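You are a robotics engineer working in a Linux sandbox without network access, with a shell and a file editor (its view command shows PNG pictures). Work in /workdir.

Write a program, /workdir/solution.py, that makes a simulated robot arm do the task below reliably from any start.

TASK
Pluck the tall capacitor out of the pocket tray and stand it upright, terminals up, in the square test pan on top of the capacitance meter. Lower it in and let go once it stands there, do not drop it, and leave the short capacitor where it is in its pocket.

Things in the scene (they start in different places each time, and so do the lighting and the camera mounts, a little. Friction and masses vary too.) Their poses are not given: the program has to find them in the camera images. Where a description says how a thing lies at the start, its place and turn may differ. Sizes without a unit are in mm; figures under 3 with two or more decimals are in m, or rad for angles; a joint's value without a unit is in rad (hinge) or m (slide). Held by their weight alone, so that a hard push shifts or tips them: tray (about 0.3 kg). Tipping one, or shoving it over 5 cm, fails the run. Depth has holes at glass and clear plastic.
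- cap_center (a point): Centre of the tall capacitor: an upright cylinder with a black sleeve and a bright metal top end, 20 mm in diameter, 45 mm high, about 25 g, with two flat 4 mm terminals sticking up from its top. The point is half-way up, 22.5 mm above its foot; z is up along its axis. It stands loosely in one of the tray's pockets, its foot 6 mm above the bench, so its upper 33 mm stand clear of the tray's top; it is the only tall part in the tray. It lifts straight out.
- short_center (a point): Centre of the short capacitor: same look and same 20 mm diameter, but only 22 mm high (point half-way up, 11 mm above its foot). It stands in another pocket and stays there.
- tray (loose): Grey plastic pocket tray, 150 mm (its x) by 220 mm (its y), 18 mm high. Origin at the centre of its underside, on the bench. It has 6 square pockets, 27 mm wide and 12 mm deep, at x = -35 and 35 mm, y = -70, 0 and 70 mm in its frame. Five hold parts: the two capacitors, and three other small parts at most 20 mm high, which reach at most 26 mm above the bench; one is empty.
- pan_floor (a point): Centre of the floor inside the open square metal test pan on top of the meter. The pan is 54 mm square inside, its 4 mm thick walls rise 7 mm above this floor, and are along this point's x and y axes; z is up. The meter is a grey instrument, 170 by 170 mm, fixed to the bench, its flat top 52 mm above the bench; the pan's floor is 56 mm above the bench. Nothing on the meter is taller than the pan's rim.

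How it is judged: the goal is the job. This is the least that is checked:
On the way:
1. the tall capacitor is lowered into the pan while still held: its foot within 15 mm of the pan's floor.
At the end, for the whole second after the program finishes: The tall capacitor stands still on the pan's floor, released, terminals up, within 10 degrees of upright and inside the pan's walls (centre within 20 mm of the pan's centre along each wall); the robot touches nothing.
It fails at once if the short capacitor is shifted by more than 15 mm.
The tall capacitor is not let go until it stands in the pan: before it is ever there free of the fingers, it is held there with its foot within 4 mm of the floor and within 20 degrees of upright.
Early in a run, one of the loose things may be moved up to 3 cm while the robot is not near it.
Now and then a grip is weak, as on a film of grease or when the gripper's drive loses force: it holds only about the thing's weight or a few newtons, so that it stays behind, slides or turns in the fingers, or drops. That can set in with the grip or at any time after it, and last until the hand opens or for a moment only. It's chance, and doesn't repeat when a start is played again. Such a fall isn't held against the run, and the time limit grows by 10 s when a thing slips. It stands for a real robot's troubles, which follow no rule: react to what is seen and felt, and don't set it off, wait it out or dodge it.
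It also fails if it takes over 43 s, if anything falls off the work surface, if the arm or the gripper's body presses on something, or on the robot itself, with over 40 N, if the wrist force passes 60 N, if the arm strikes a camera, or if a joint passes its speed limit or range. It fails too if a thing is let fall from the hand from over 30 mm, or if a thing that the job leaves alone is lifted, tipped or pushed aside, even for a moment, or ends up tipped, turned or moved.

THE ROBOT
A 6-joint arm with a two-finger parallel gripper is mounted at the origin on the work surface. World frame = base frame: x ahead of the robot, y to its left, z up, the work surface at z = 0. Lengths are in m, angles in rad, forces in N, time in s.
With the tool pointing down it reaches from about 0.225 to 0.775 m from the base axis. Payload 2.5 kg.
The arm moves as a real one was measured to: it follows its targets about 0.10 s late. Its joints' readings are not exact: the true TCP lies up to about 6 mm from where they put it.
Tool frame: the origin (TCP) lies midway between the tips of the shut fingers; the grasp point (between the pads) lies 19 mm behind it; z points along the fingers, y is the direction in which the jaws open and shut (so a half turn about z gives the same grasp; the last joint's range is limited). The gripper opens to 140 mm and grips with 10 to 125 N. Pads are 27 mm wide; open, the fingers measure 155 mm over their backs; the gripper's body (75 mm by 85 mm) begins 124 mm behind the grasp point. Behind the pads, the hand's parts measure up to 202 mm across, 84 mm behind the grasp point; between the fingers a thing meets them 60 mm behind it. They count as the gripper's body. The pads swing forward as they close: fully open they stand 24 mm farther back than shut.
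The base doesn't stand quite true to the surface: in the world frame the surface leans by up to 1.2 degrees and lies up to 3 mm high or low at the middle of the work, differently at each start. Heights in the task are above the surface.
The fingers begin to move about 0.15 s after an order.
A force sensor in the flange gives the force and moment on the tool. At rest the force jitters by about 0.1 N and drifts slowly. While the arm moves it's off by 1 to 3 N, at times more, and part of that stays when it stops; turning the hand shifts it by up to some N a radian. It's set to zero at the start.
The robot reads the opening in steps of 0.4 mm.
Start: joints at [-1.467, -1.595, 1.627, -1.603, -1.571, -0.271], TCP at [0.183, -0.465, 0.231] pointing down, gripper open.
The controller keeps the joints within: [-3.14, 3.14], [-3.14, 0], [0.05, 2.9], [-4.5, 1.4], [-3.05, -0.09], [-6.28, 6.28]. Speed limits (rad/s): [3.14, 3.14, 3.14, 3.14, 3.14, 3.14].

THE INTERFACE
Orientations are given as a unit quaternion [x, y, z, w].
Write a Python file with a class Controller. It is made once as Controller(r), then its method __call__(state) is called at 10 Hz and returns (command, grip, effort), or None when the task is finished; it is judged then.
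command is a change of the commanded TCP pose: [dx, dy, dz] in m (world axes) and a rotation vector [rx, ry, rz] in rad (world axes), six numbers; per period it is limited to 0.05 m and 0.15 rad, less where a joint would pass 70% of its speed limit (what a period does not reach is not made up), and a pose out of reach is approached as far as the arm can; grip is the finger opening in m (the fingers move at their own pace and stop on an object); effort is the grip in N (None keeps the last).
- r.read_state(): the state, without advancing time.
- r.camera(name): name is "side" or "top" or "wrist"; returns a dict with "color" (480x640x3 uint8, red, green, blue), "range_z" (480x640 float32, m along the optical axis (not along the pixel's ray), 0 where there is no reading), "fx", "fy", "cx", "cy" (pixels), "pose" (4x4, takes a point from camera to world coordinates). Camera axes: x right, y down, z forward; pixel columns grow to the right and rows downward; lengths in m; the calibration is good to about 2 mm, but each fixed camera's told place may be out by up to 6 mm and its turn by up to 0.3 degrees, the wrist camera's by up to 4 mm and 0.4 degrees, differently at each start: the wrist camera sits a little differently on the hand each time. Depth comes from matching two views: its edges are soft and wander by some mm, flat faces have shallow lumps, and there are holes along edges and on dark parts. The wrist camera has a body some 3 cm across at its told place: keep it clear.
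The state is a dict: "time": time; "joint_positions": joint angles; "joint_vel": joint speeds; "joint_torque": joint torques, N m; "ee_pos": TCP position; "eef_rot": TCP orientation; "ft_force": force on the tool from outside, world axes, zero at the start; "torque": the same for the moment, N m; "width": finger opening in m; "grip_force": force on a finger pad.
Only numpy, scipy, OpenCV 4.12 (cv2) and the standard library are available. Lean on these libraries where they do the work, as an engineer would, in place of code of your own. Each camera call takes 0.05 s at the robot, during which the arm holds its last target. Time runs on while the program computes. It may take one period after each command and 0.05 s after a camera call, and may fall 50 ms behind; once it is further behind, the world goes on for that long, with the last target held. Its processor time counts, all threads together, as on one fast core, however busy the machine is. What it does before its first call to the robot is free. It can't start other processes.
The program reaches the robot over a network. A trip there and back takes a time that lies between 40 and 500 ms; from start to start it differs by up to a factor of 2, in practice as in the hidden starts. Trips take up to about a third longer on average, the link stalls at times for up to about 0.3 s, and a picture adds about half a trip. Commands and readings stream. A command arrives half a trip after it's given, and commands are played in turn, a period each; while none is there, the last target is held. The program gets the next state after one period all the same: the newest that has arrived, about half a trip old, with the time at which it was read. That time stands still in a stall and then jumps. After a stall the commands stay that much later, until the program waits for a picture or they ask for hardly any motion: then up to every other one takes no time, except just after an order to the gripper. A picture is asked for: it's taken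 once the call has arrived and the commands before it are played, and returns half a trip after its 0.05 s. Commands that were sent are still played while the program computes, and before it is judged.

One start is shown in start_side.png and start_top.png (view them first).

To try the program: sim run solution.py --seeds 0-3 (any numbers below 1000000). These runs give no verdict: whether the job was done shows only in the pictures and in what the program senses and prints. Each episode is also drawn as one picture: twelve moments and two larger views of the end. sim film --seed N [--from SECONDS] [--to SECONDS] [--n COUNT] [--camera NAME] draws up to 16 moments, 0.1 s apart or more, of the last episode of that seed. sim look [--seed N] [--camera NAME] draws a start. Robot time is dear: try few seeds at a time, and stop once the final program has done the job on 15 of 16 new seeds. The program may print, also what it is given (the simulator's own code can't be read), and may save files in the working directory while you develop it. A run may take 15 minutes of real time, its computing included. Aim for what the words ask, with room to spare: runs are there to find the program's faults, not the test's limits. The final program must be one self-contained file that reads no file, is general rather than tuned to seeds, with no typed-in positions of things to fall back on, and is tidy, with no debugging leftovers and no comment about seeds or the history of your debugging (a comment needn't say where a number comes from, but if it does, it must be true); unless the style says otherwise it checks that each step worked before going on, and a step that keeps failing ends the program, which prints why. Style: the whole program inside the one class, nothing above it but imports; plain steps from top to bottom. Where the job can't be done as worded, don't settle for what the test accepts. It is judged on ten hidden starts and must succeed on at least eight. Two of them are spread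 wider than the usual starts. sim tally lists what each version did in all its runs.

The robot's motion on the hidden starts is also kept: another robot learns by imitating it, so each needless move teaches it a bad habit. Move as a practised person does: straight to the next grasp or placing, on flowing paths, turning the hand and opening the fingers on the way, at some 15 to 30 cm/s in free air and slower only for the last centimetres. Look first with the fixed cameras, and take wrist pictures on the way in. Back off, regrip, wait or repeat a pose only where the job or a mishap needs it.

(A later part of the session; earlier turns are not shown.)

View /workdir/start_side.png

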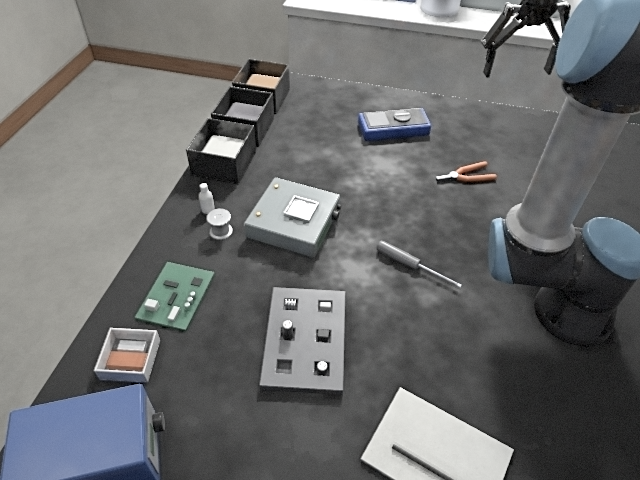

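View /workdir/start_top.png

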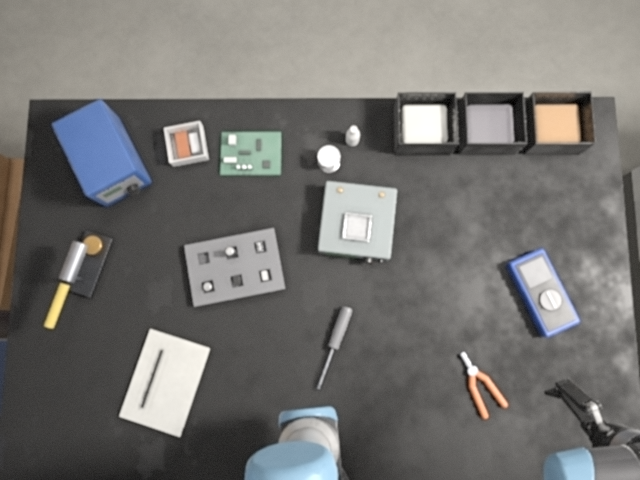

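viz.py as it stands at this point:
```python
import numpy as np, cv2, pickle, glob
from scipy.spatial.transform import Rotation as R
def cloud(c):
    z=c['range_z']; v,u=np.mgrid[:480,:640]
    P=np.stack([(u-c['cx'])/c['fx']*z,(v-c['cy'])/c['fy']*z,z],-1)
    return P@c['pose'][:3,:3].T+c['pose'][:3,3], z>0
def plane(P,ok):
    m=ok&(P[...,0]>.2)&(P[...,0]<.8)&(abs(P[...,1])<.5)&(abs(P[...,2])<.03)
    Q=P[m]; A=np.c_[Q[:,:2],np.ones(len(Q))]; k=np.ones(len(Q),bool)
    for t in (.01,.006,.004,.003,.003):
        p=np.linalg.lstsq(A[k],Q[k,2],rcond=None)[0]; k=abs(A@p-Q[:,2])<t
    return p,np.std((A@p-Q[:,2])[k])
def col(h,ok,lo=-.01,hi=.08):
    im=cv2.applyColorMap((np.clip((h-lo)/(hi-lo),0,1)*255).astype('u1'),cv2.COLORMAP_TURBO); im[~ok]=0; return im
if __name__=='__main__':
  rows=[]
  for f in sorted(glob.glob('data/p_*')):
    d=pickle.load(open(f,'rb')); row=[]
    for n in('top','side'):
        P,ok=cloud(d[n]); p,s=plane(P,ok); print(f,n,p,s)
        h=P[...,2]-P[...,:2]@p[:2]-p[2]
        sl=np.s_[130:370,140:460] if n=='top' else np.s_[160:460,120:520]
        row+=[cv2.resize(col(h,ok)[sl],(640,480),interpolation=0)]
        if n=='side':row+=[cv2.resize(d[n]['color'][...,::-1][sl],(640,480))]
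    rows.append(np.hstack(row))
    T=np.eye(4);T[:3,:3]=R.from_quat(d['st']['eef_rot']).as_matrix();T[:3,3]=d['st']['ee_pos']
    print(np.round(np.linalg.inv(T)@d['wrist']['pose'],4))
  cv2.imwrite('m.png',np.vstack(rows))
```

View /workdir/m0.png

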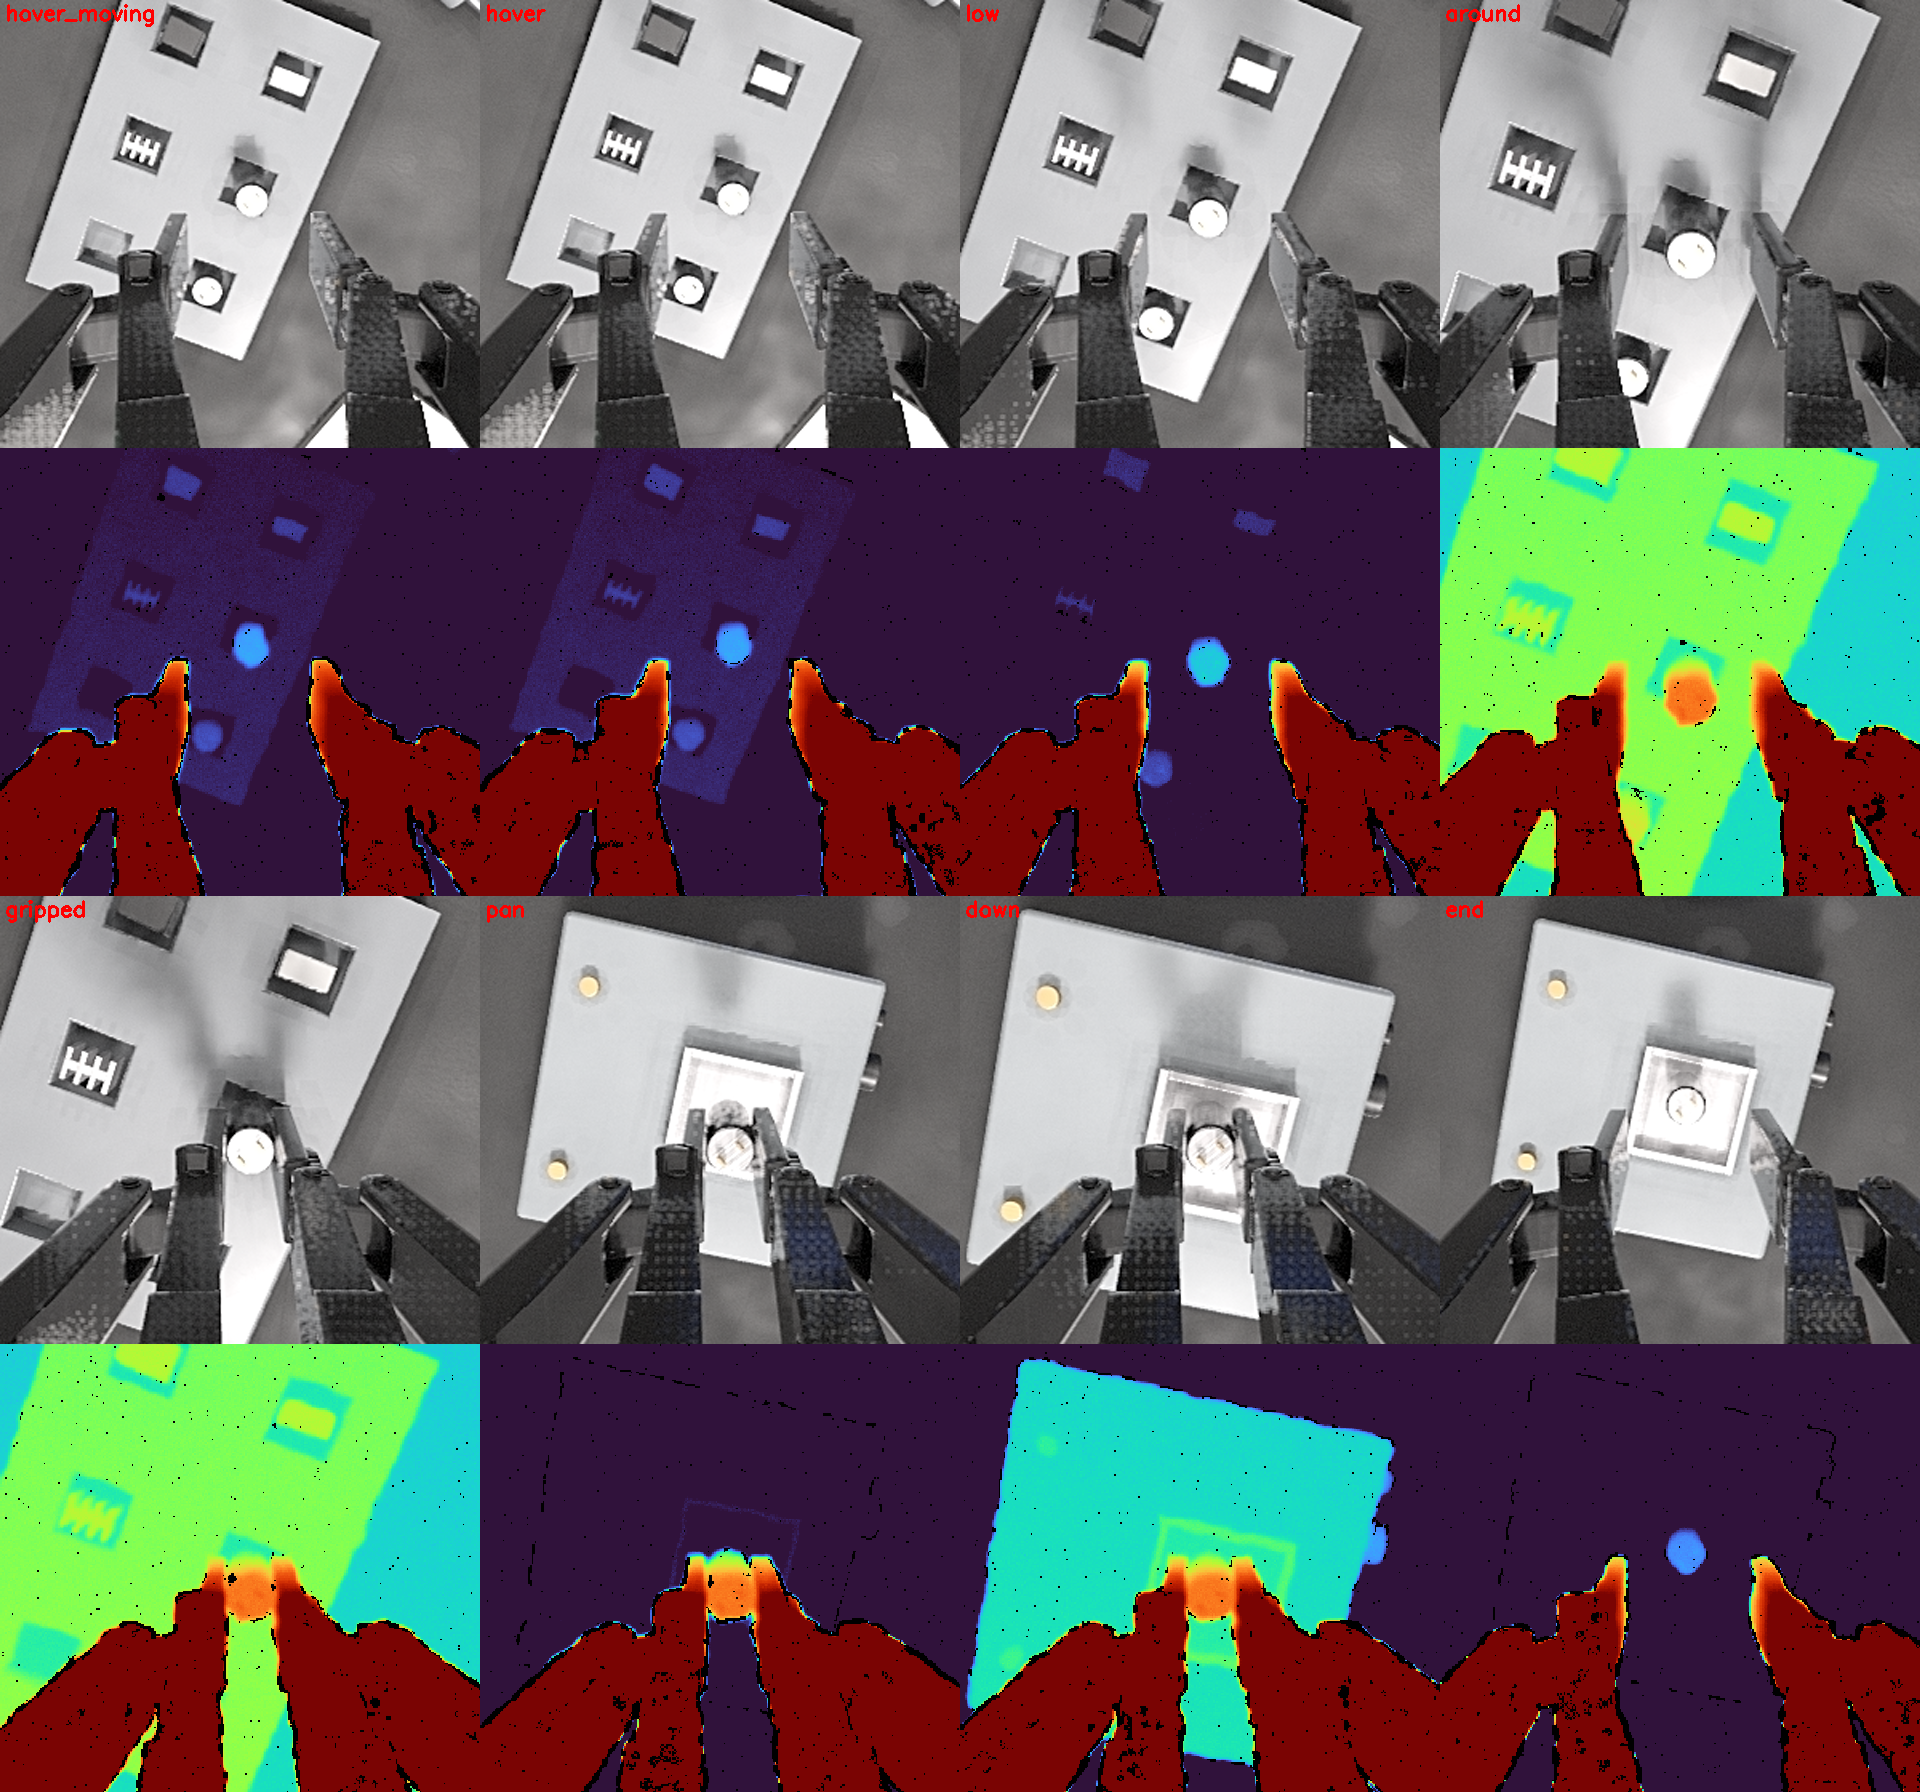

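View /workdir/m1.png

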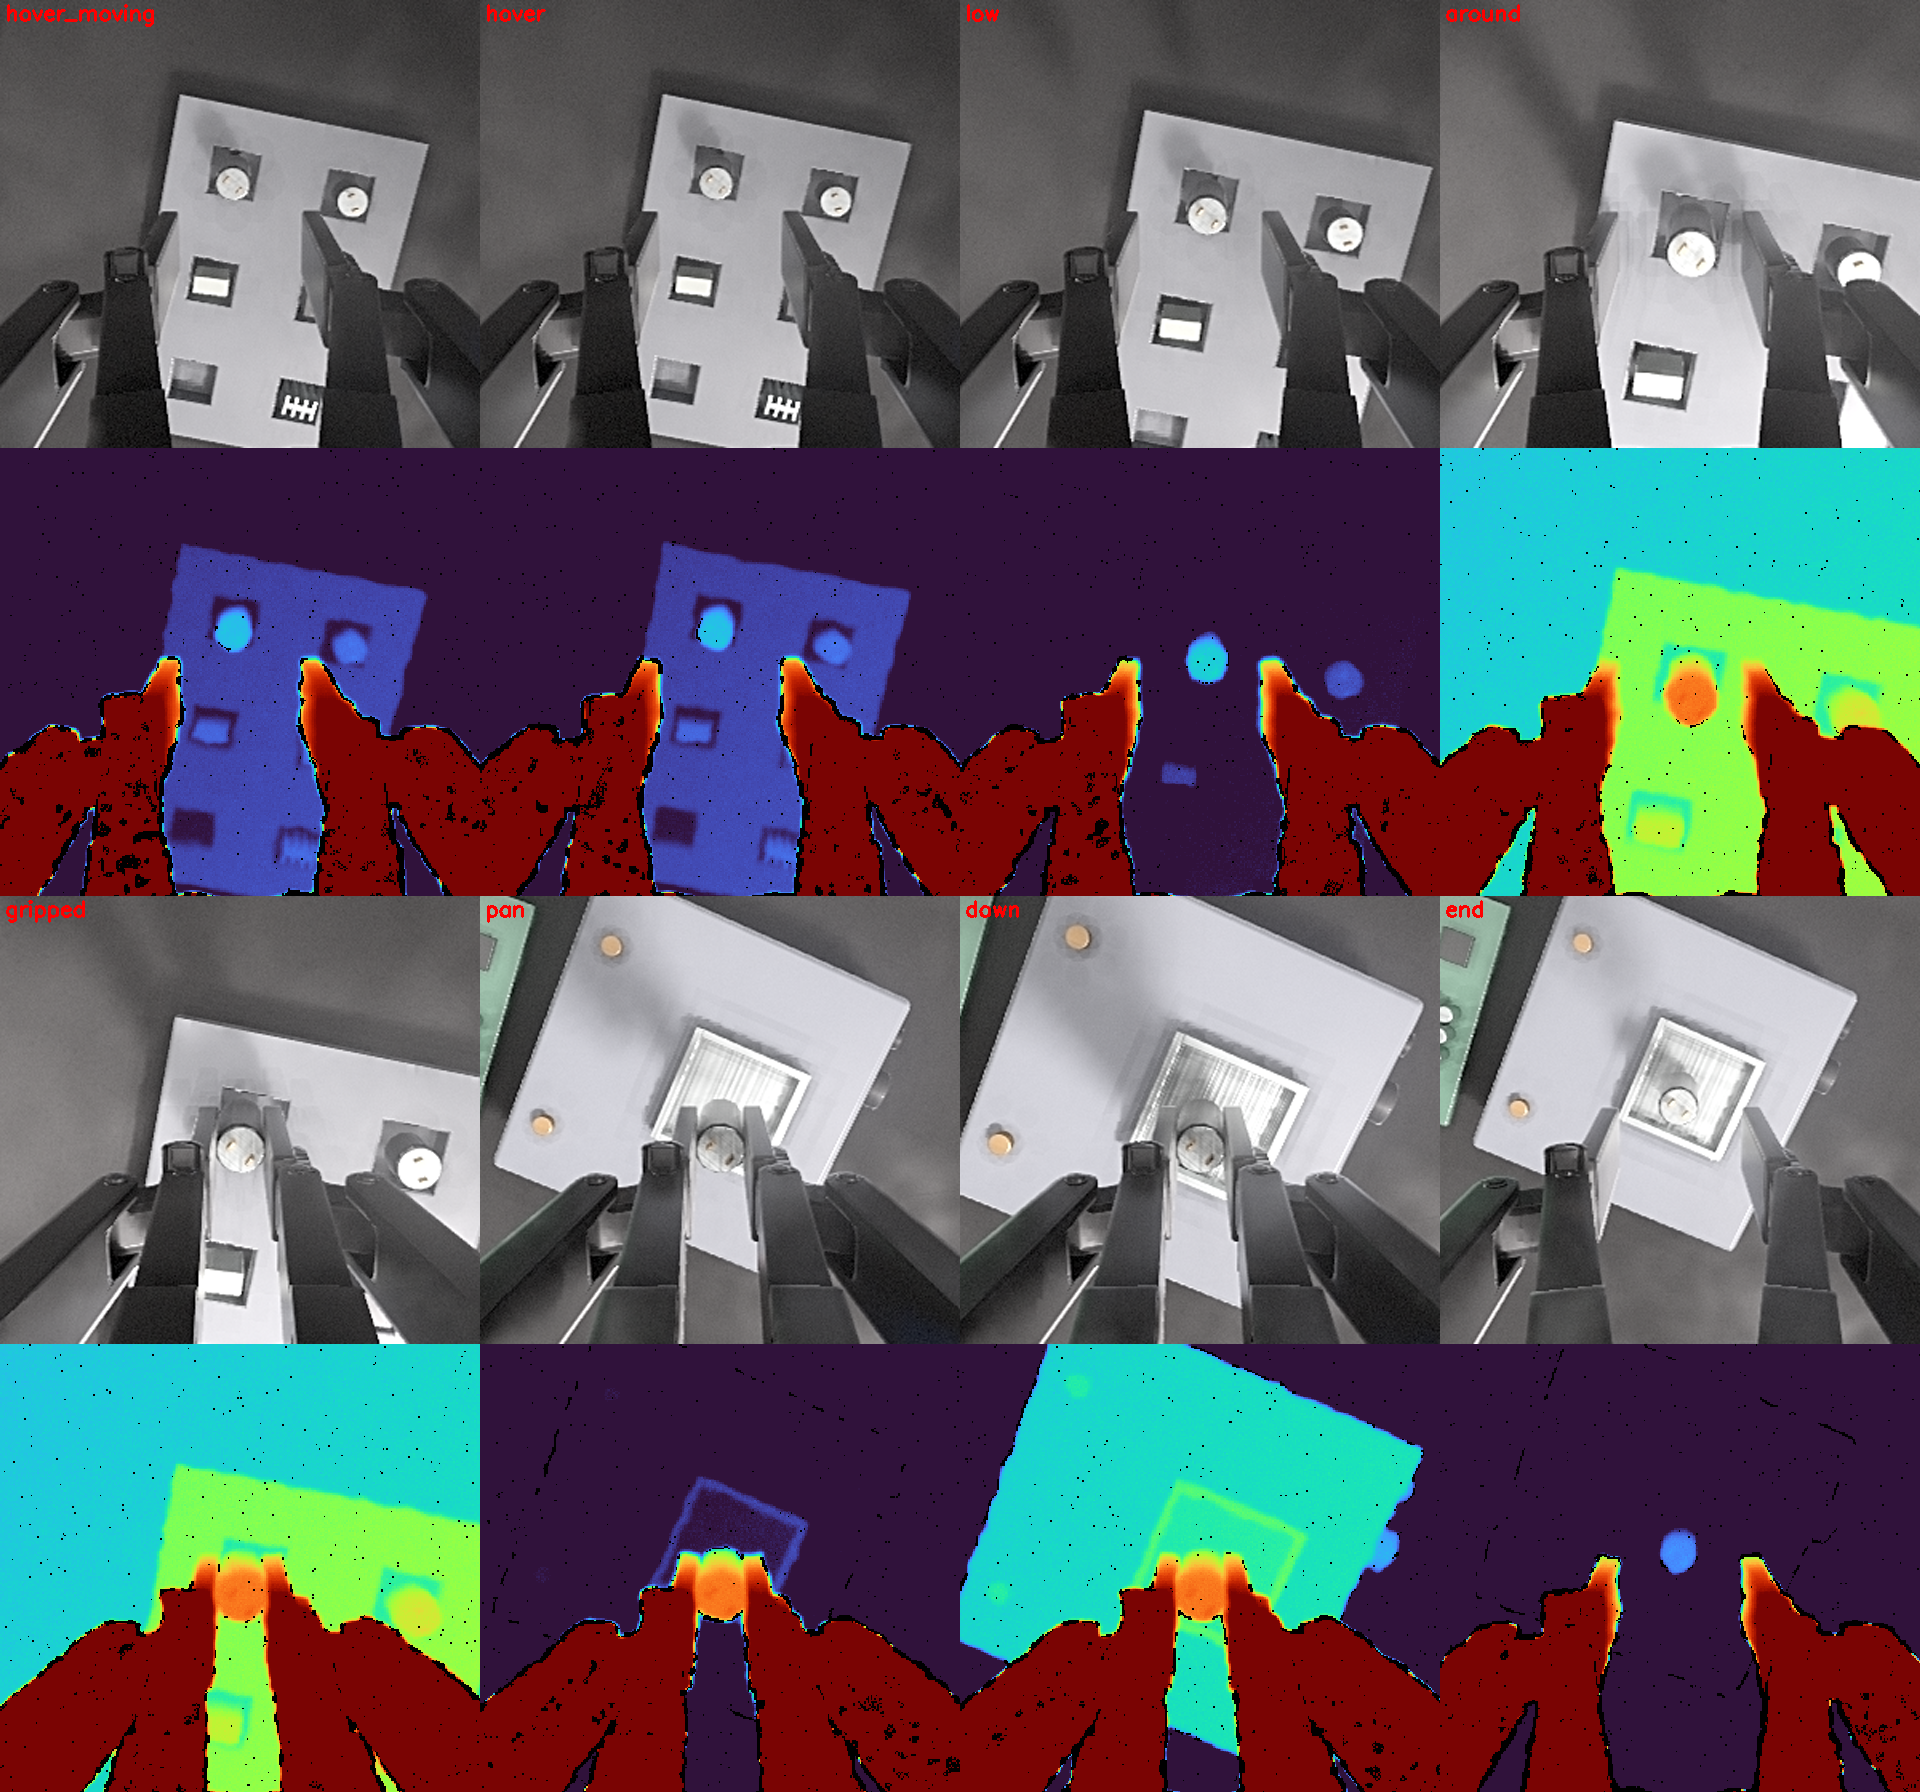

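```bash
cd /workdir; cat > t3.py <<'E'
from viz import *
np.set_printoptions(precision=4,suppress=True,linewidth=200)
items=[]
for f in sorted(glob.glob('data/p_*')):
    d=pickle.load(open(f,'rb')); items.append((d['wrist'],d['st']))
T=np.eye(4);T[:3,:3]=R.from_quat(d['st']['eef_rot']).as_matrix();T[:3,3]=d['st']['ee_pos']
mount=np.linalg.inv(T)@d['wrist']['pose']
for f in sorted(glob.glob('data/q_*')):
    log,pics=pickle.load(open(f,'rb'))
    for i in (1,3,8): items.append((pics[i][1],pics[i][2]))
rows=[]
for c,st in items:
    c=dict(c,pose=mount); P,ok=cloud(c); Q=P[ok]; Q=Q[(Q[:,2]<.03)&(abs(Q[:,0])<.05)&(abs(Q[:,1])<.12)]
    ims=[]
    for (a,b,oa,ob,W,H,cc,lo,hi) in ((1,2,.12,.13,720,480,0,-.02,.02),(0,2,.04,.13,240,480,1,-.1,.1)):
        im=np.zeros((H,W,3),'u1'); u=((Q[:,a]+oa)*3000).astype(int); v=((Q[:,b]+ob)*3000).astype(int); k=(u>=0)&(u<W)&(v>=0)&(v<H)
        im[v[k],u[k]]=col(Q[k,cc][None],np.ones((1,k.sum()),bool),lo,hi)[0]
        im[int(ob*3000)]=90; im[:,int(oa*3000)]=90
        ims.append(im)
    rows.append(np.hstack(ims))
    w=st['width']; out=[]
    zt=-.024 if w>.1 else -.002
    for s in(-1,1):
        k=(abs(s*Q[:,1]-w/2)<.014)&(Q[:,2]>zt-.04)&(Q[:,2]<zt-.01)&(abs(Q[:,0])<.025)
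        q=Q[k]; face=q[abs(q[:,0])<.007]
        out+=[len(q),np.median(face[:,1]) if len(face) else 0,np.percentile(q[:,0],85)]
    print(w,np.array(out)*[1,1e3,1e3,1,1e3,1e3],(out[1]+out[4])*500)
cv2.imwrite('m.png',np.vstack([np.hstack(rows[i:i+2]) for i in (0,2,4,6,8)]))
E
python3 t3.py
```

View /workdir/m.png

```text
0.13986 [1153.      -70.1584   12.3037 1343.       69.3393   12.6443] -0.4095259333427373
0.13986 [1258.      -73.1611   10.1565 1208.       66.9077   11.1132] -3.1267195543622712
0.13986 [1211.      -69.7525    9.7535 1297.       70.0189    9.6323] 0.13319985045541494
0.13986 [1152.      -69.3254   10.1726 1313.       70.5561   10.2857] 0.6153373592754294
0.13986 [1139.      -69.3307    9.9834 1313.       70.4863   10.4384] 0.5777990072398722
0.049896 [321.     -24.2882  11.5601 465.      25.3677  12.0214] 0.5397493218313888
0.018522 [800.      -1.8287   9.6905 982.       3.5035  10.3697] 0.837424864314408
0.13986 [1249.      -73.2134   10.1724 1226.       66.7791   11.125 ] -3.2171310168552583
0.049896 [396.     -28.1647  11.7248 429.      21.9849  12.1542] -3.089925290335596
0.018522 [1096.       -4.205    10.0341  808.        1.7273   11.55  ] -1.2388409117026036
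```

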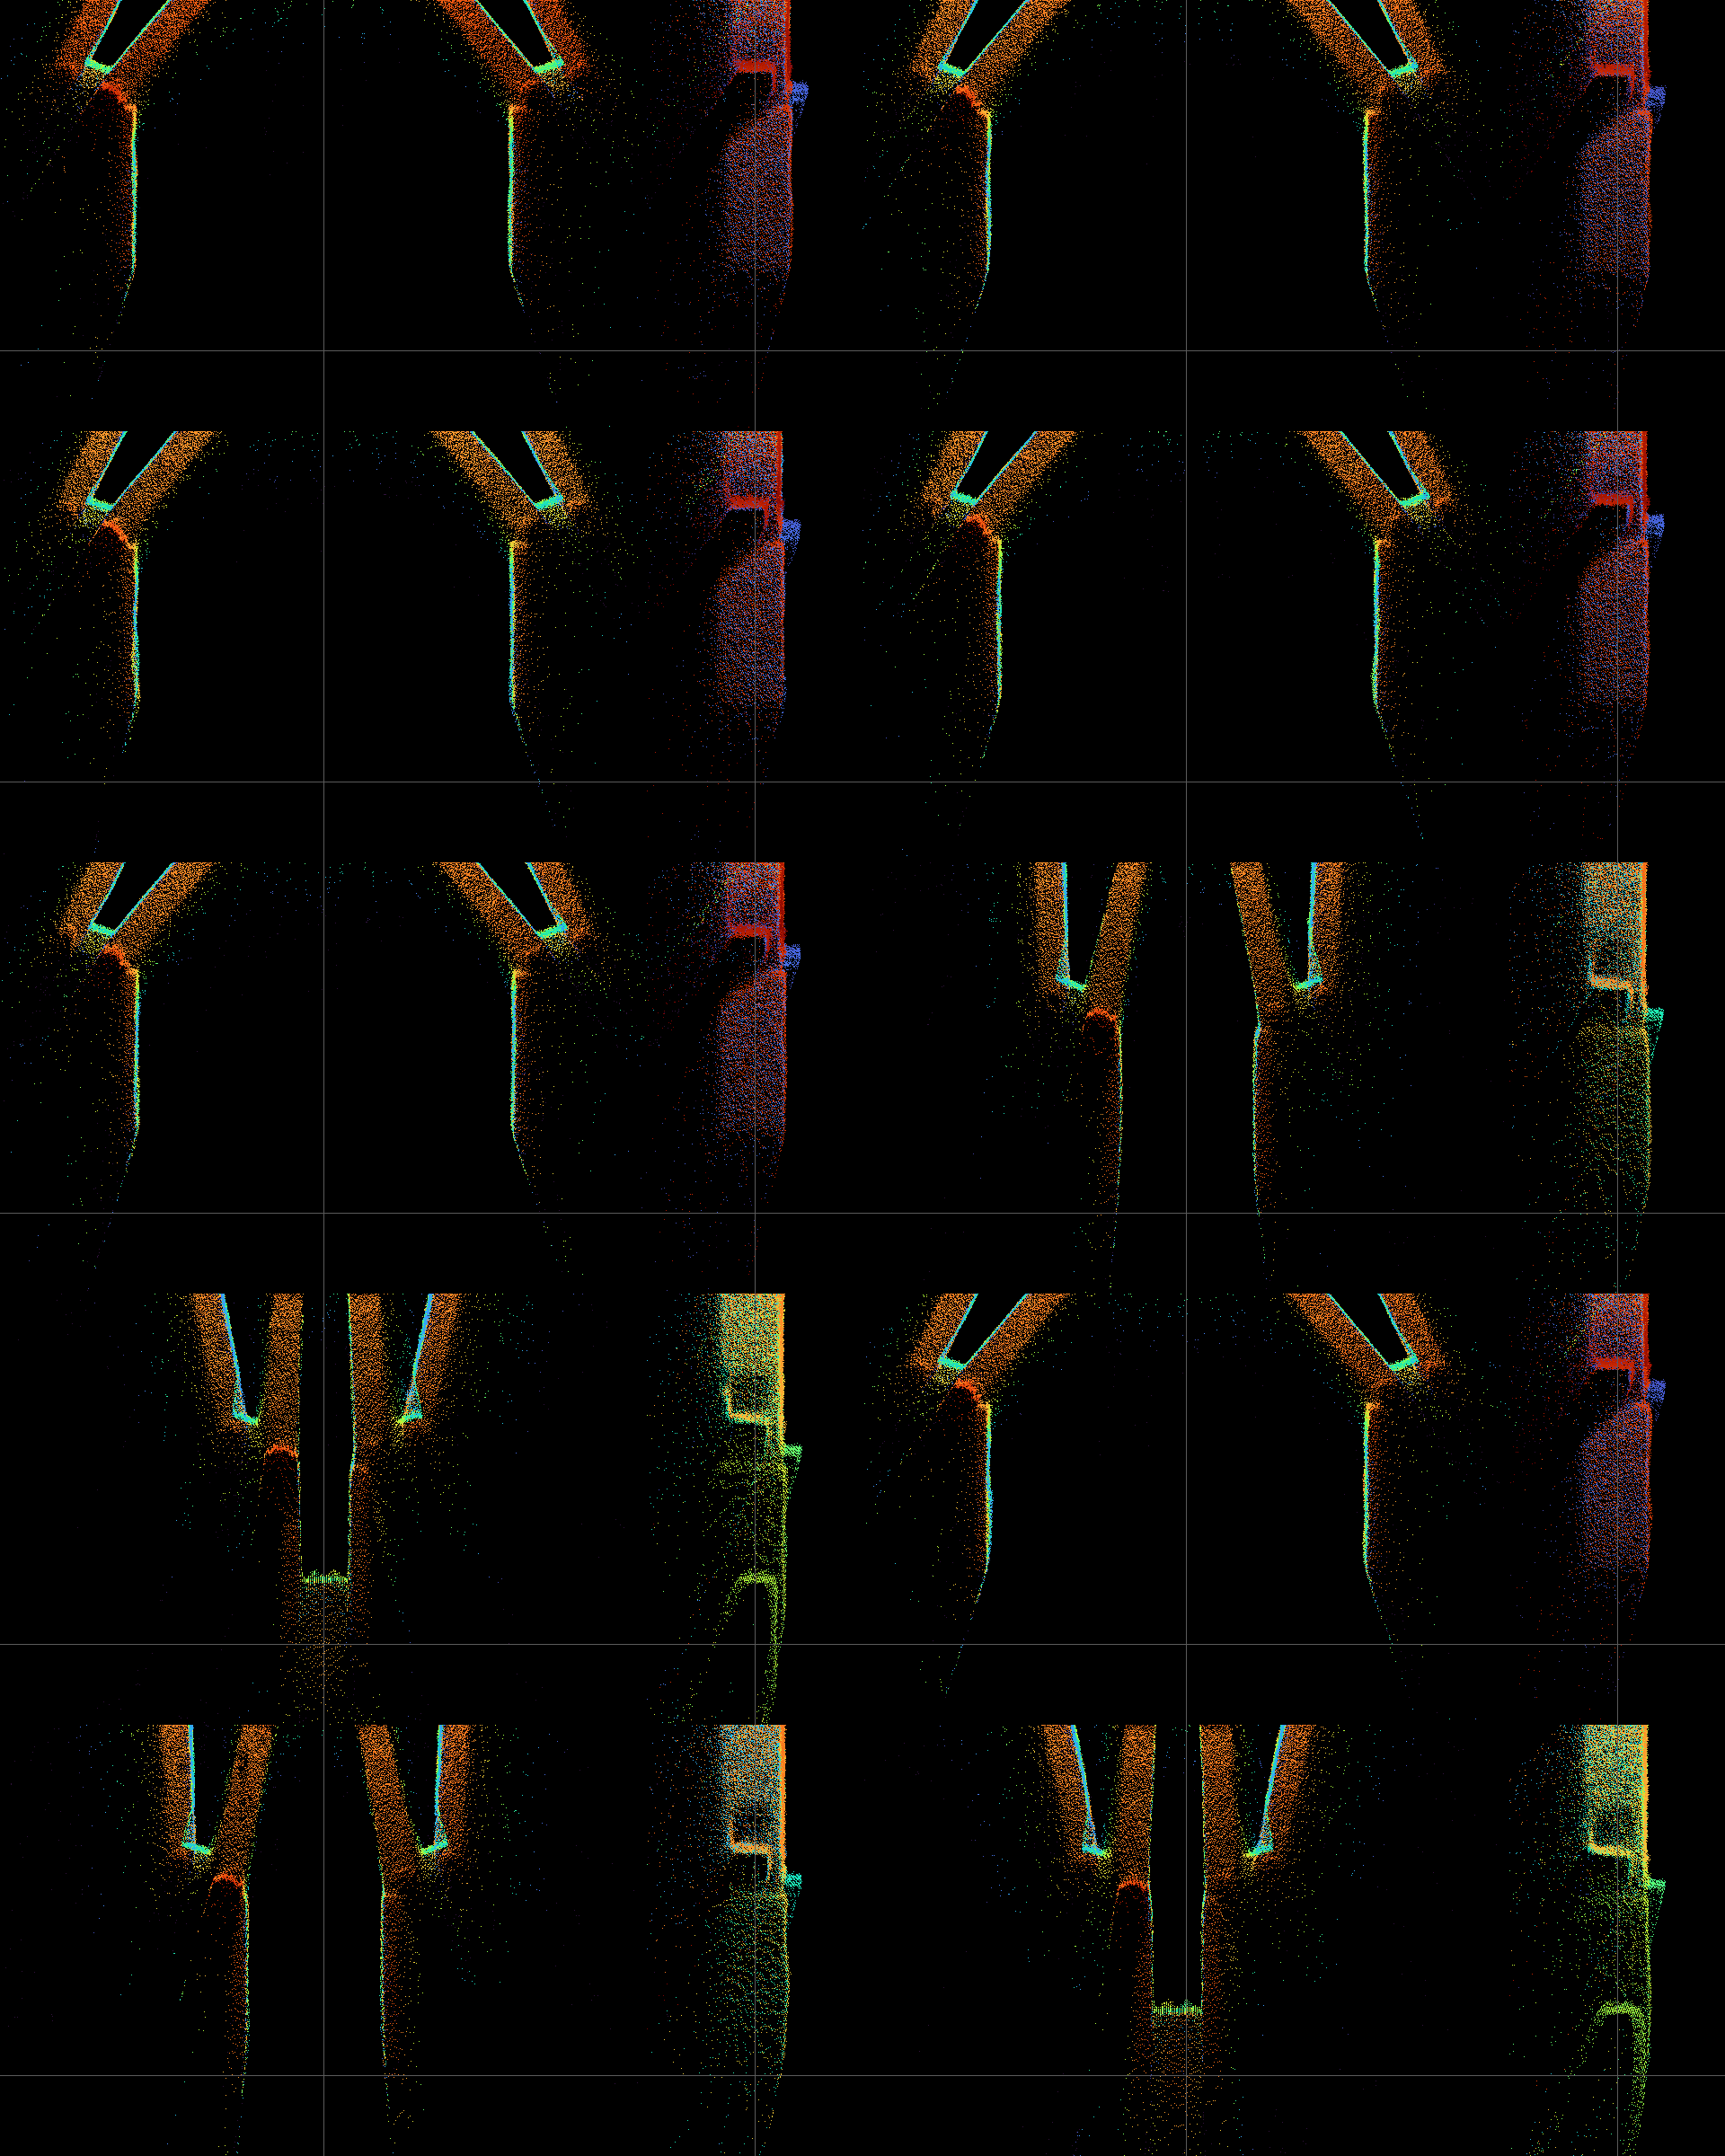

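```bash
cd /workdir; cat > solution.py <<'E'
import cv2
import numpy as np
from scipy.spatial.transform import Rotation


class Controller:
    """Moves the tall capacitor from the pocket tray into the meter's test pan."""

    RADIUS, LENGTH = 0.010, 0.045
    TRAY_SIZE, TRAY_TOP, POCKET_FLOOR = (0.150, 0.220), 0.018, 0.006
    METER_SIZE, METER_TOP, PAN_FLOOR, PAN_RIM = (0.170, 0.170), 0.052, 0.056, 0.063
    PAN_INSIDE, PAN_OUTSIDE = 0.054, 0.062
    PAD_WIDTH = 0.027
    OPEN, EFFORT, GRIP_DEPTH = 0.056, 15.0, 0.025
    PERIOD, SPEED, ACCELERATION, TURN_RATE = 0.1, 0.27, 0.6, 1.0
    MAP_CENTRE, MAP_HALF, MAP_CELL = np.array([0.5, 0.0]), 0.6, 0.003
    UP = np.array([0.0, 0.0, 1.0])

    def __init__(self, r):
        self.robot = r
        self.steps = self.job()

    def __call__(self, state):
        self.state = state
        try:
            return next(self.steps), self.opening, self.EFFORT
        except StopIteration:
            return None
        except RuntimeError as reason:
            print("Stopped:", reason)
            return None

    def job(self):
        self.pose = self.measured_pose(0.0)
        self.opening = self.OPEN
        centre = self.survey()
        self.calibrate_wrist()
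        print(centre, self.pan)
        yield from self.pick_standing(centre)
        ok = yield from self.carry()
        if ok:
            ok = yield from self.set_down()
        if ok:
            ok = yield from self.release()
        print("ok", ok)

    def survey(self):
        picture = self.robot.camera("top")
        points, seen = self.cloud(picture, picture["pose"])
        near = seen & (np.abs(points - [0.5, 0, 0]) < [0.3, 0.5, 0.03]).all(axis=-1)
        sample = points[near][::10]
        basis = np.c_[sample[:, :2], np.ones(len(sample))]
        on_bench = np.ones(len(sample), bool)
        for tolerance in (0.010, 0.006, 0.004, 0.003, 0.003):
            self.bench = np.linalg.lstsq(basis[on_bench], sample[on_bench, 2], rcond=None)[0]
            on_bench = np.abs(basis @ self.bench - sample[:, 2]) < tolerance
        points = points[seen]
        heights = self.height(points)
        self.scene = self.grid(points, heights, self.MAP_CENTRE, self.MAP_HALF, self.MAP_CELL)
        tray, tray_yaw = self.find_block("tray", self.TRAY_SIZE, self.TRAY_TOP, 0.008)
        meter, meter_yaw = self.find_block("meter", self.METER_SIZE, self.METER_TOP + 0.003, 0.012)

        local = self.turned(points[:, :2] - tray, -tray_yaw)
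        pockets = np.array([(x, y) for x in (-0.035, 0.035) for y in (-0.07, 0, 0.07)])
        on_tray = (np.abs(local) < 0.1).all(axis=1)
        tops = []
        for pocket in pockets:
            inside = np.linalg.norm(local[on_tray] - pocket, axis=1) < 0.024
            part = points[on_tray][inside]
            tops.append(part[np.argsort(self.height(part))[-25:]].mean(axis=0))
        top = max(tops, key=self.height)
        print(np.round([self.height(t) for t in tops], 3))
        if self.height(top) < 0.032:
            raise RuntimeError("no tall part in the tray")

        grey = cv2.cvtColor(picture["color"], cv2.COLOR_RGB2GRAY).astype(np.float32)
        edges = cv2.magnitude(cv2.Sobel(grey, -1, 1, 0), cv2.Sobel(grey, -1, 0, 1))[seen]
        on_meter = (np.abs(self.turned(points[:, :2] - meter, -meter_yaw)) < 0.072).all(axis=1)
        edges = self.grid(points[on_meter], edges[on_meter], meter, 0.09, self.MAP_CELL)
        _, offset, _ = self.match(
            np.nan_to_num(edges), self.MAP_CELL, 0.051, [meter_yaw],
            lambda x, y: np.abs(np.maximum(abs(x), abs(y)) - 0.029) < 0.006)
        self.pan = self.above_bench(meter + offset, self.PAN_FLOOR)
        return self.above_bench(top[:2], self.POCKET_FLOOR + self.LENGTH / 2)

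    def find_block(self, name, size, top, tolerance):
        mask = (np.abs(self.scene - top) < tolerance).astype(np.float32)
        cell = 2 * self.MAP_CELL
        mask = cv2.blur(mask, (3, 3))[::2, ::2]

        def outline(x, y):
            beyond = np.maximum(abs(x) - size[0] / 2, abs(y) - size[1] / 2)
            return 2 * np.clip(0.5 - beyond / cell, 0, 1) - (beyond < 0.018)

        turn = np.pi / 2 if size[0] == size[1] else np.pi
        score, offset, yaw = self.match(mask, cell, 0.162, np.arange(0, turn, 0.06), outline)
        print(name, score * cell ** 2 / np.prod(size))
        if score * cell ** 2 < 0.5 * np.prod(size):
            raise RuntimeError(f"the {name} is not in view")
        return self.MAP_CENTRE + offset, yaw

    def calibrate_wrist(self):
        picture = self.robot.camera("wrist")
        tool = np.eye(4)
        tool[:3, :3] = Rotation.from_quat(self.state["eef_rot"]).as_matrix()
        tool[:3, 3] = self.state["ee_pos"]
        self.mount = np.linalg.inv(tool) @ picture["pose"]
        points, seen = self.cloud(picture, self.mount)
        x, y, z = points[seen & (np.abs(points[..., 2] + 0.05) < 0.015)].T
        pads = [(np.abs(y - side * self.state["width"] / 2) < 0.014) & (np.abs(x) < 0.025) for side in (-1, 1)]
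        faces = [y[pad & (np.abs(x) < 0.007)] for pad in pads]
        if min(map(len, faces)) < 50:
            raise RuntimeError("the wrist camera does not see the finger pads")
        front = np.mean([np.percentile(x[pad], 97) for pad in pads])
        self.mount_error = np.array([front - self.PAD_WIDTH / 2, np.mean([np.median(f) for f in faces]), 0])
        print("mount", self.mount_error)

    def pick_standing(self, centre):
        top = centre + self.UP * self.LENGTH / 2
        yield from self.move([top + self.UP * 0.13, top + self.UP * 0.08], end_speed=0.05)
        seen = self.find_top(self.look(), top, 0.05)
        print("top", top, seen)
        if seen is None:
            raise RuntimeError("lost")
        if np.linalg.norm((seen - top)[:2]) > 0.02:
            yield from self.move([seen + self.UP * 0.04], end_speed=0.04)
            seen = self.find_top(self.look(), seen, 0.02)
        yield from self.move([seen + self.UP * 0.03, seen - self.UP * self.GRIP_DEPTH], speed=0.18, slow_end=0.02)
        self.opening = 0.0
        yield from self.wait_for(lambda: self.state["grip_force"] > 5 and self.holding(), 2.0)

    def carry(self):
        drop = self.LENGTH - self.GRIP_DEPTH
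        goal = self.pan + self.UP * (drop + 0.028)
        level = goal[2] + 0.015
        path = [np.r_[self.pose[:2], level], np.r_[goal[:2], level], goal]
        return (yield from self.move(path, end_speed=0.04, slow_start=0.012, guard=self.holding))

    def set_down(self):
        view = self.look()
        self.pan = self.find_pan(view)
        top = self.held_top(view)
        foot = top - self.UP * self.LENGTH
        goal = self.pose[:3] + self.pan - foot - (self.pose[:3] - view["tcp"])
        print("pan", self.pan, "held", top - view["tcp"], goal)
        yield from self.move([goal + self.UP * 0.015, goal + self.UP * 0.0015], speed=0.1, slow_end=0.006, guard=self.holding)
        rest = self.state["ft_force"][2]
        for _ in range(15):
            if self.state["ft_force"][2] - rest > 2.5:
                break
            yield self.step_to(np.r_[self.pose[:2], max(self.pose[2] - 0.0005, goal[2] - 0.002), self.pose[3:]])
        print("contact", self.state["ee_pos"][2] - goal[2], self.state["ft_force"][2] - rest)
        return True

    def release(self):
        self.opening = 0.044
        yield self.step_to(np.r_[self.pose[:2], self.state["ee_pos"][2], self.pose[3:]])
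        yield from self.wait_for(lambda: self.state["width"] > 0.03, 2.0)
        yield from self.move([self.pose[:3] + self.UP * 0.07], speed=0.18)
        top = self.find_top(self.look(), self.pan + self.UP * self.LENGTH, 0.03)
        print("end", top - self.pan)
        return True

    def look(self):
        picture = self.robot.camera("wrist")
        tool = picture["pose"] @ np.linalg.inv(self.mount)
        camera = picture["pose"].copy()
        camera[:3, 3] -= tool[:3, :3] @ self.mount_error
        points, seen = self.cloud(picture, camera)
        return {"points": points[seen], "tcp": tool[:3, 3], "axes": tool[:3, :3]}

    def find_top(self, view, guess, reach):
        points = view["points"]
        points = points[(np.abs(points - guess) < [reach + 0.025, reach + 0.025, 0.07]).all(axis=1)]
        points = points[points[:, 2] < guess[2] + 0.02]
        cell = 0.0015
        high = self.grid(points, points[:, 2], guess[:2], reach + 0.025, cell) > guess[2] - 0.013
        score, offset, _ = self.match(
            high, cell, 0.02, [0],
            lambda x, y: 1.0 * (np.hypot(x, y) < self.RADIUS) - (np.abs(np.hypot(x, y) - 0.0165) < 0.003))
        print("disc", score * cell ** 2 / (np.pi * self.RADIUS ** 2))
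        if score * cell ** 2 < 0.3 * np.pi * self.RADIUS ** 2:
            return None
        points = points[np.linalg.norm(points[:, :2] - guess[:2] - offset, axis=1) < 0.014]
        level = np.median(points[points[:, 2] > guess[2] - 0.013, 2])
        disc = points[points[:, 2] > level - 0.005]
        return np.r_[np.percentile(disc[:, :2], [5, 95], axis=0).mean(axis=0), level]

    def find_pan(self, view):
        points = view["points"]
        points = points[(np.abs(points - self.pan) < [0.07, 0.07, 0.02]).all(axis=1)]
        rise = self.height(points)
        rise -= (level := np.median(rise[np.linalg.norm(points[:, :2] - self.pan[:2], axis=1) > 0.045]))
        cell = 0.0015
        rim = np.abs(self.grid(points, rise, self.pan[:2], 0.07, cell) - 0.011) < 0.004
        score, offset, _ = self.match(
            rim, cell, 0.045, np.arange(0, np.pi / 2, 0.05),
            lambda x, y: np.clip(1.5 - np.abs(np.maximum(abs(x), abs(y)) - 0.029) / 0.002, 0, 1))
        print("rim", score * cell ** 2 / (self.PAN_OUTSIDE ** 2 - self.PAN_INSIDE ** 2))
        return self.above_bench(self.pan[:2] + offset, level + self.PAN_FLOOR - self.METER_TOP)

    def held_top(self, view):
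        local = (view["points"] - view["tcp"]) @ view["axes"]
        between = local[(np.abs(local - [0, 0, -0.02]) < [0.007, 0.005, 0.03]).all(axis=1)]
        return view["tcp"] + view["axes"] @ [0, 0, np.median(between[:, 2])]

    def holding(self):
        return 0.014 < self.state["width"] < 0.026

    def move(self, waypoints, angles=None, speed=SPEED, end_speed=0.0, slow_start=0.0, slow_end=0.0, guard=None):
        corners = [self.pose[:3], *waypoints]
        t = np.linspace(0, 1, 40)[:, None]
        path = [corners[0]]
        for a, b, c in zip(corners, corners[1:], corners[2:]):
            enter, leave = (b + (p - b) * min(share, reach / (np.linalg.norm(p - b) + 1e-9))
                            for p, share, reach in ((a, 0.65, 0.08), (c, 0.35 if c is not corners[-1] else 0.65, 0.08)))
            path += [*(path[-1] + (enter - path[-1]) * t), *((1 - t) ** 2 * enter + 2 * t * (1 - t) * b + t ** 2 * leave)]
        path = np.array([*path, *(path[-1] + (corners[-1] - path[-1]) * t)])
        along = np.r_[0, np.cumsum(np.linalg.norm(np.diff(path, axis=0), axis=1) + 1e-9)]
        s = np.linspace(0, along[-1], 400)
        path = np.column_stack([np.interp(s, along, p) for p in path.T])
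        bend = np.linalg.norm(np.gradient(np.gradient(path, s, axis=0), s, axis=0), axis=1)
        limit = np.minimum(speed, np.sqrt(self.ACCELERATION / (bend + 1e-6)))
        limit[(s < slow_start) | (s > s[-1] - slow_end)] = 0.06
        limit[0], limit[-1] = 0.0, end_speed
        v = np.sqrt(np.min(limit ** 2 + 2 * self.ACCELERATION * np.abs(s[:, None] - s), axis=1))
        times = np.r_[0, np.cumsum(2 * np.diff(s) / (v[1:] + v[:-1]))]
        start = self.pose[3:]
        turn = np.zeros(2) if angles is None else angles - start
        count = int(np.ceil(max(times[-1], 1.5 * np.linalg.norm(turn) / self.TURN_RATE) / self.PERIOD))
        for share in np.arange(1, count + 1) / count:
            if guard and not guard():
                return False
            position = [np.interp(share * times[-1], times, p) for p in path.T]
            yield self.step_to(np.r_[position, start + turn * share ** 2 * (3 - 2 * share)])
        return True

    def step_to(self, pose):
        turn = self.orientation(pose[3:]) * self.orientation(self.pose[3:]).inv()
        command = np.r_[pose[:3] - self.pose[:3], turn.as_rotvec()]
        self.pose = pose
        return command

    def wait_for(self, condition, seconds):
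        for _ in range(round(seconds / self.PERIOD)):
            if condition():
                return True
            yield np.zeros(6)
        return condition()

    def measured_pose(self, near_yaw):
        axes = Rotation.from_quat(self.state["eef_rot"]).as_matrix()
        yaw = near_yaw + (np.arctan2(axes[0, 1], -axes[1, 1]) - near_yaw + np.pi) % (2 * np.pi) - np.pi
        return np.r_[self.state["ee_pos"], yaw, -np.arcsin(axes[2, 0])]

    @staticmethod
    def orientation(angles):
        return Rotation.from_euler("ZYX", [angles[0], angles[1], np.pi])

    @staticmethod
    def cloud(picture, pose):
        z = picture["range_z"]
        u = (np.arange(z.shape[1], dtype=np.float32) - picture["cx"]) / picture["fx"]
        v = (np.arange(z.shape[0], dtype=np.float32) - picture["cy"]) / picture["fy"]
        return cv2.transform(np.dstack([u * z, v[:, None] * z, z]), pose[:3]), z > 0

    def height(self, points):
        return points[..., 2] - points[..., :2] @ self.bench[:2] - self.bench[2]

    def above_bench(self, xy, height):
        return np.r_[xy, xy @ self.bench[:2] + self.bench[2] + height]

    @staticmethod
    def turned(xy, yaw):
        return xy @ np.array([[np.cos(yaw), np.sin(yaw)], [-np.sin(yaw), np.cos(yaw)]])

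    @staticmethod
    def grid(points, values, centre, half, cell):
        n = 2 * round(half / cell) + 1
        i, j = (np.rint((points[:, :2] - centre) / cell).astype(int) + n // 2).T
        inside = (i >= 0) & (i < n) & (j >= 0) & (j < n)
        index = (i * n + j)[inside]
        count = np.bincount(index, minlength=n * n)
        total = np.bincount(index, values[inside], n * n)
        return (total / np.where(count, count, np.nan)).reshape(n, n).astype(np.float32)

    def match(self, image, cell, half, yaws, shape):
        steps = np.arange(-round(half / cell), round(half / cell) + 1) * cell
        xy = np.stack(np.meshgrid(steps, steps, indexing="ij"), axis=-1)
        found = []
        for yaw in yaws:
            kernel = shape(*np.moveaxis(self.turned(xy, -yaw), -1, 0)).astype(np.float32)
            scores = cv2.matchTemplate(image.astype(np.float32), kernel, cv2.TM_CCORR)
            _, score, _, (j, i) = cv2.minMaxLoc(scores)
            found.append((score, (np.array([i, j]) - len(scores) // 2) * cell, yaw))
        return max(found, key=lambda f: f[0])
E
cat > t4.py <<'E'
from viz import *
import time, solution
np.set_printoptions(precision=4,suppress=True,linewidth=200)
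class Fake:
    def __init__(s,d): s.d=d
    def camera(s,n): return s.d[n]
for f in sorted(glob.glob('data/p_*')):
    d=pickle.load(open(f,'rb')); c=solution.Controller(Fake(d)); c.state=d['st']
    t=time.process_time(); print(c.survey(),c.pan); c.calibrate_wrist(); print(time.process_time()-t)
    print(c.measured_pose(0),(c.orientation(c.measured_pose(0)[3:])*R.from_quat(d['st']['eef_rot']).inv()).magnitude())
for f in sorted(glob.glob('data/q_*')):
    log,pics=pickle.load(open(f,'rb')); d={'top':pics[0][1],'wrist':pics[1][1]}
    c=solution.Controller(Fake(d)); c.state=log[0][0]; cen=c.survey(); c.calibrate_wrist()
    for tag,p,st,pos in pics[2:]:
        d['wrist']=p; t=time.process_time(); v=c.look()
        if tag in('hover_moving','hover','low'): print(tag,c.find_top(v,cen+[0,0,.0225],.05))
        if tag in('pan','down'): print(tag,c.pan,c.find_pan(v),c.held_top(v)-v['tcp'],c.held_top(v)[2]-.045)
        if tag=='end': print(tag,c.find_top(v,c.pan+[0,0,.045],.03))
        print('   t',time.process_time()-t, v['tcp']-pos)
# kinematics
from scipy.optimize import least_squares
def fk(q,p):
    d=[p[0],0,0,p[1],p[2],p[3]];a=[0,-.425,-.3922,0,0,0];al=[np.pi/2,0,0,np.pi/2,-np.pi/2,0]
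    T=np.diag([-1.,-1,1,1])
    for i in range(6):
        c,s,ca,sa=np.cos(q[i]),np.sin(q[i]),np.cos(al[i]),np.sin(al[i])
        T=T@np.array([[c,-s*ca,s*sa,a[i]*c],[s,c*ca,-c*sa,a[i]*s],[0,sa,ca,d[i]],[0,0,0,1]])
    return T
r=least_squares(lambda p:np.concatenate([fk(s['joint_positions'],[.1625,*p])[:3,3]-s['ee_pos'] for s,_,_ in log]),[.13,.1,.3]);print(r.x,abs(r.fun).max())
print(fk(log[0][0]['joint_positions'],[.1625,*r.x]),log[60][0]['joint_positions'])
E
python3 t4.py
```

```text
tray 0.8430707120028409
meter 0.8552877733699177
[0.041 0.019 0.021 0.021 0.02  0.023]
[ 0.3846 -0.1947  0.0251] [0.434  0.261  0.0547]
mount [ 0.0001 -0.0004  0.    ]
0.33123484000000003
[ 0.1831 -0.4653  0.2312 -1.196  -0.    ] 7.03789094680908e-06
tray 0.8345911976207386
meter 0.8540385252216695
[0.023 0.026 0.024 0.041 0.022 0.021]
[ 0.6158 -0.1854  0.0215] [0.602  0.159  0.0508]
mount [-0.0019 -0.0031  0.    ]
0.3351375369999998
[ 0.183  -0.4653  0.2312 -1.196  -0.    ] 7.738965003161551e-06
tray 0.8457783425071023
meter 0.8354341479238754
[0.02  0.042 0.023 0.018 0.024 0.023]
[0.4722 0.0691 0.0296] [ 0.608  -0.195   0.0536]
mount [-0.0028  0.0001  0.    ]
0.32264482000000005
[ 0.183  -0.4653  0.2312 -1.196   0.    ] 1.2868678281959976e-05
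tray 0.8421816850142045
meter 0.8877535514435552
[0.022 0.047 0.024 0.024 0.022 0.02 ]
[0.4437 0.1699 0.037 ] [ 0.5    -0.279   0.0582]
mount [-0.0023  0.0006  0.    ]
0.3182627
[ 0.183  -0.4653  0.2312 -1.196   0.    ] 1.3072226192437356e-06
tray 0.8421816850142045
meter 0.8877535514435552
[0.022 0.047 0.024 0.024 0.022 0.02 ]
mount [-0.0023  0.0006  0.    ]
disc 0.8307886936566669
hover_moving [0.4404 0.1694 0.0526]
   t 0.06415347599999999 [-0.0005 -0.0013  0.0002]
disc 0.8236267212175317
hover [0.4399 0.1694 0.0528]
   t 0.07356067399999988 [ 0.  0. -0.]
disc 0.7591690785483408
low [0.4399 0.1689 0.0525]
   t 0.05118613000000005 [ 0.0002 -0.0002  0.0048]
   t 0.029480622999999984 [-0. -0.  0.]
   t 0.01679528000000019 [0.0001 0.     0.0001]
   t 0.016790018000000018 [ 0.0003  0.     -0.0027]
rim 0.5532150063021429
pan [ 0.5    -0.279   0.0582] [ 0.4955 -0.273   0.0526] [ 0.     -0.      0.0242] 0.09639704939054579
   t 0.18325501399999977 [-0.0003  0.002  -0.0001]
rim 0.515116391510799
down [ 0.5    -0.279   0.0582] [ 0.4955 -0.273   0.0524] [-0.0001  0.0001  0.0244] 0.0523290894926807
   t 0.19195655 [ 0.0007 -0.0007  0.0016]
disc 0.8164648580614231
end [ 0.5035 -0.2846  0.0971]
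   t 0.062035779999999985 [ 0.0001 -0.0001 -0.0042]
tray 0.8345911976207386
meter 0.8540385252216695
[0.023 0.026 0.024 0.041 0.022 0.021]
mount [-0.0018 -0.0032  0.    ]
disc 0.9024084726895332
hover_moving [ 0.6191 -0.1917  0.0449]
   t 0.07601290800000005 [-0.0015 -0.0009  0.0003]
disc 0.9453803619658584
hover [ 0.6196 -0.1917  0.0448]
   t 0.04992592699999987 [ 0.  0. -0.]
disc 0.8880844731697493
low [ 0.6198 -0.1927  0.0452]
   t 0.06167125000000029 [-0.0008  0.0004  0.004 ]
   t 0.016944570999999797 [-0.  0. -0.]
   t 0.016284070000000206 [ 0.0001 -0.0001  0.0002]
   t 0.016288816999999955 [ 0.0003 -0.0002 -0.0054]
rim 0.5876714772191541
pan [0.602  0.159  0.0508] [0.6005 0.156  0.0506] [ 0.     -0.      0.0242] 0.08895899044781912
   t 0.1911248630000002 [ 0.0001 -0.0026 -0.    ]
rim 0.6206896551724138
down [0.602  0.159  0.0508] [0.6005 0.156  0.0506] [-0.0001  0.      0.0244] 0.05058300011589882
   t 0.2087197310000004 [0.0005 0.     0.001 ]
disc 0.8880844731697493
end [0.6083 0.1568 0.0947]
   t 0.04915975399999972 [ 0.0003  0.     -0.0042]
[0.134  0.0998 0.3433] 5.2229724630425967e-05
[[-0.9306 -0.3661 -0.      0.1831]
 [-0.3661  0.9306 -0.     -0.4653]
 [ 0.     -0.     -1.      0.2313]
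 [ 0.      0.      0.      1.    ]] [-0.502  -1.1142  1.5885 -2.0455 -1.5708  0.694 ]
```

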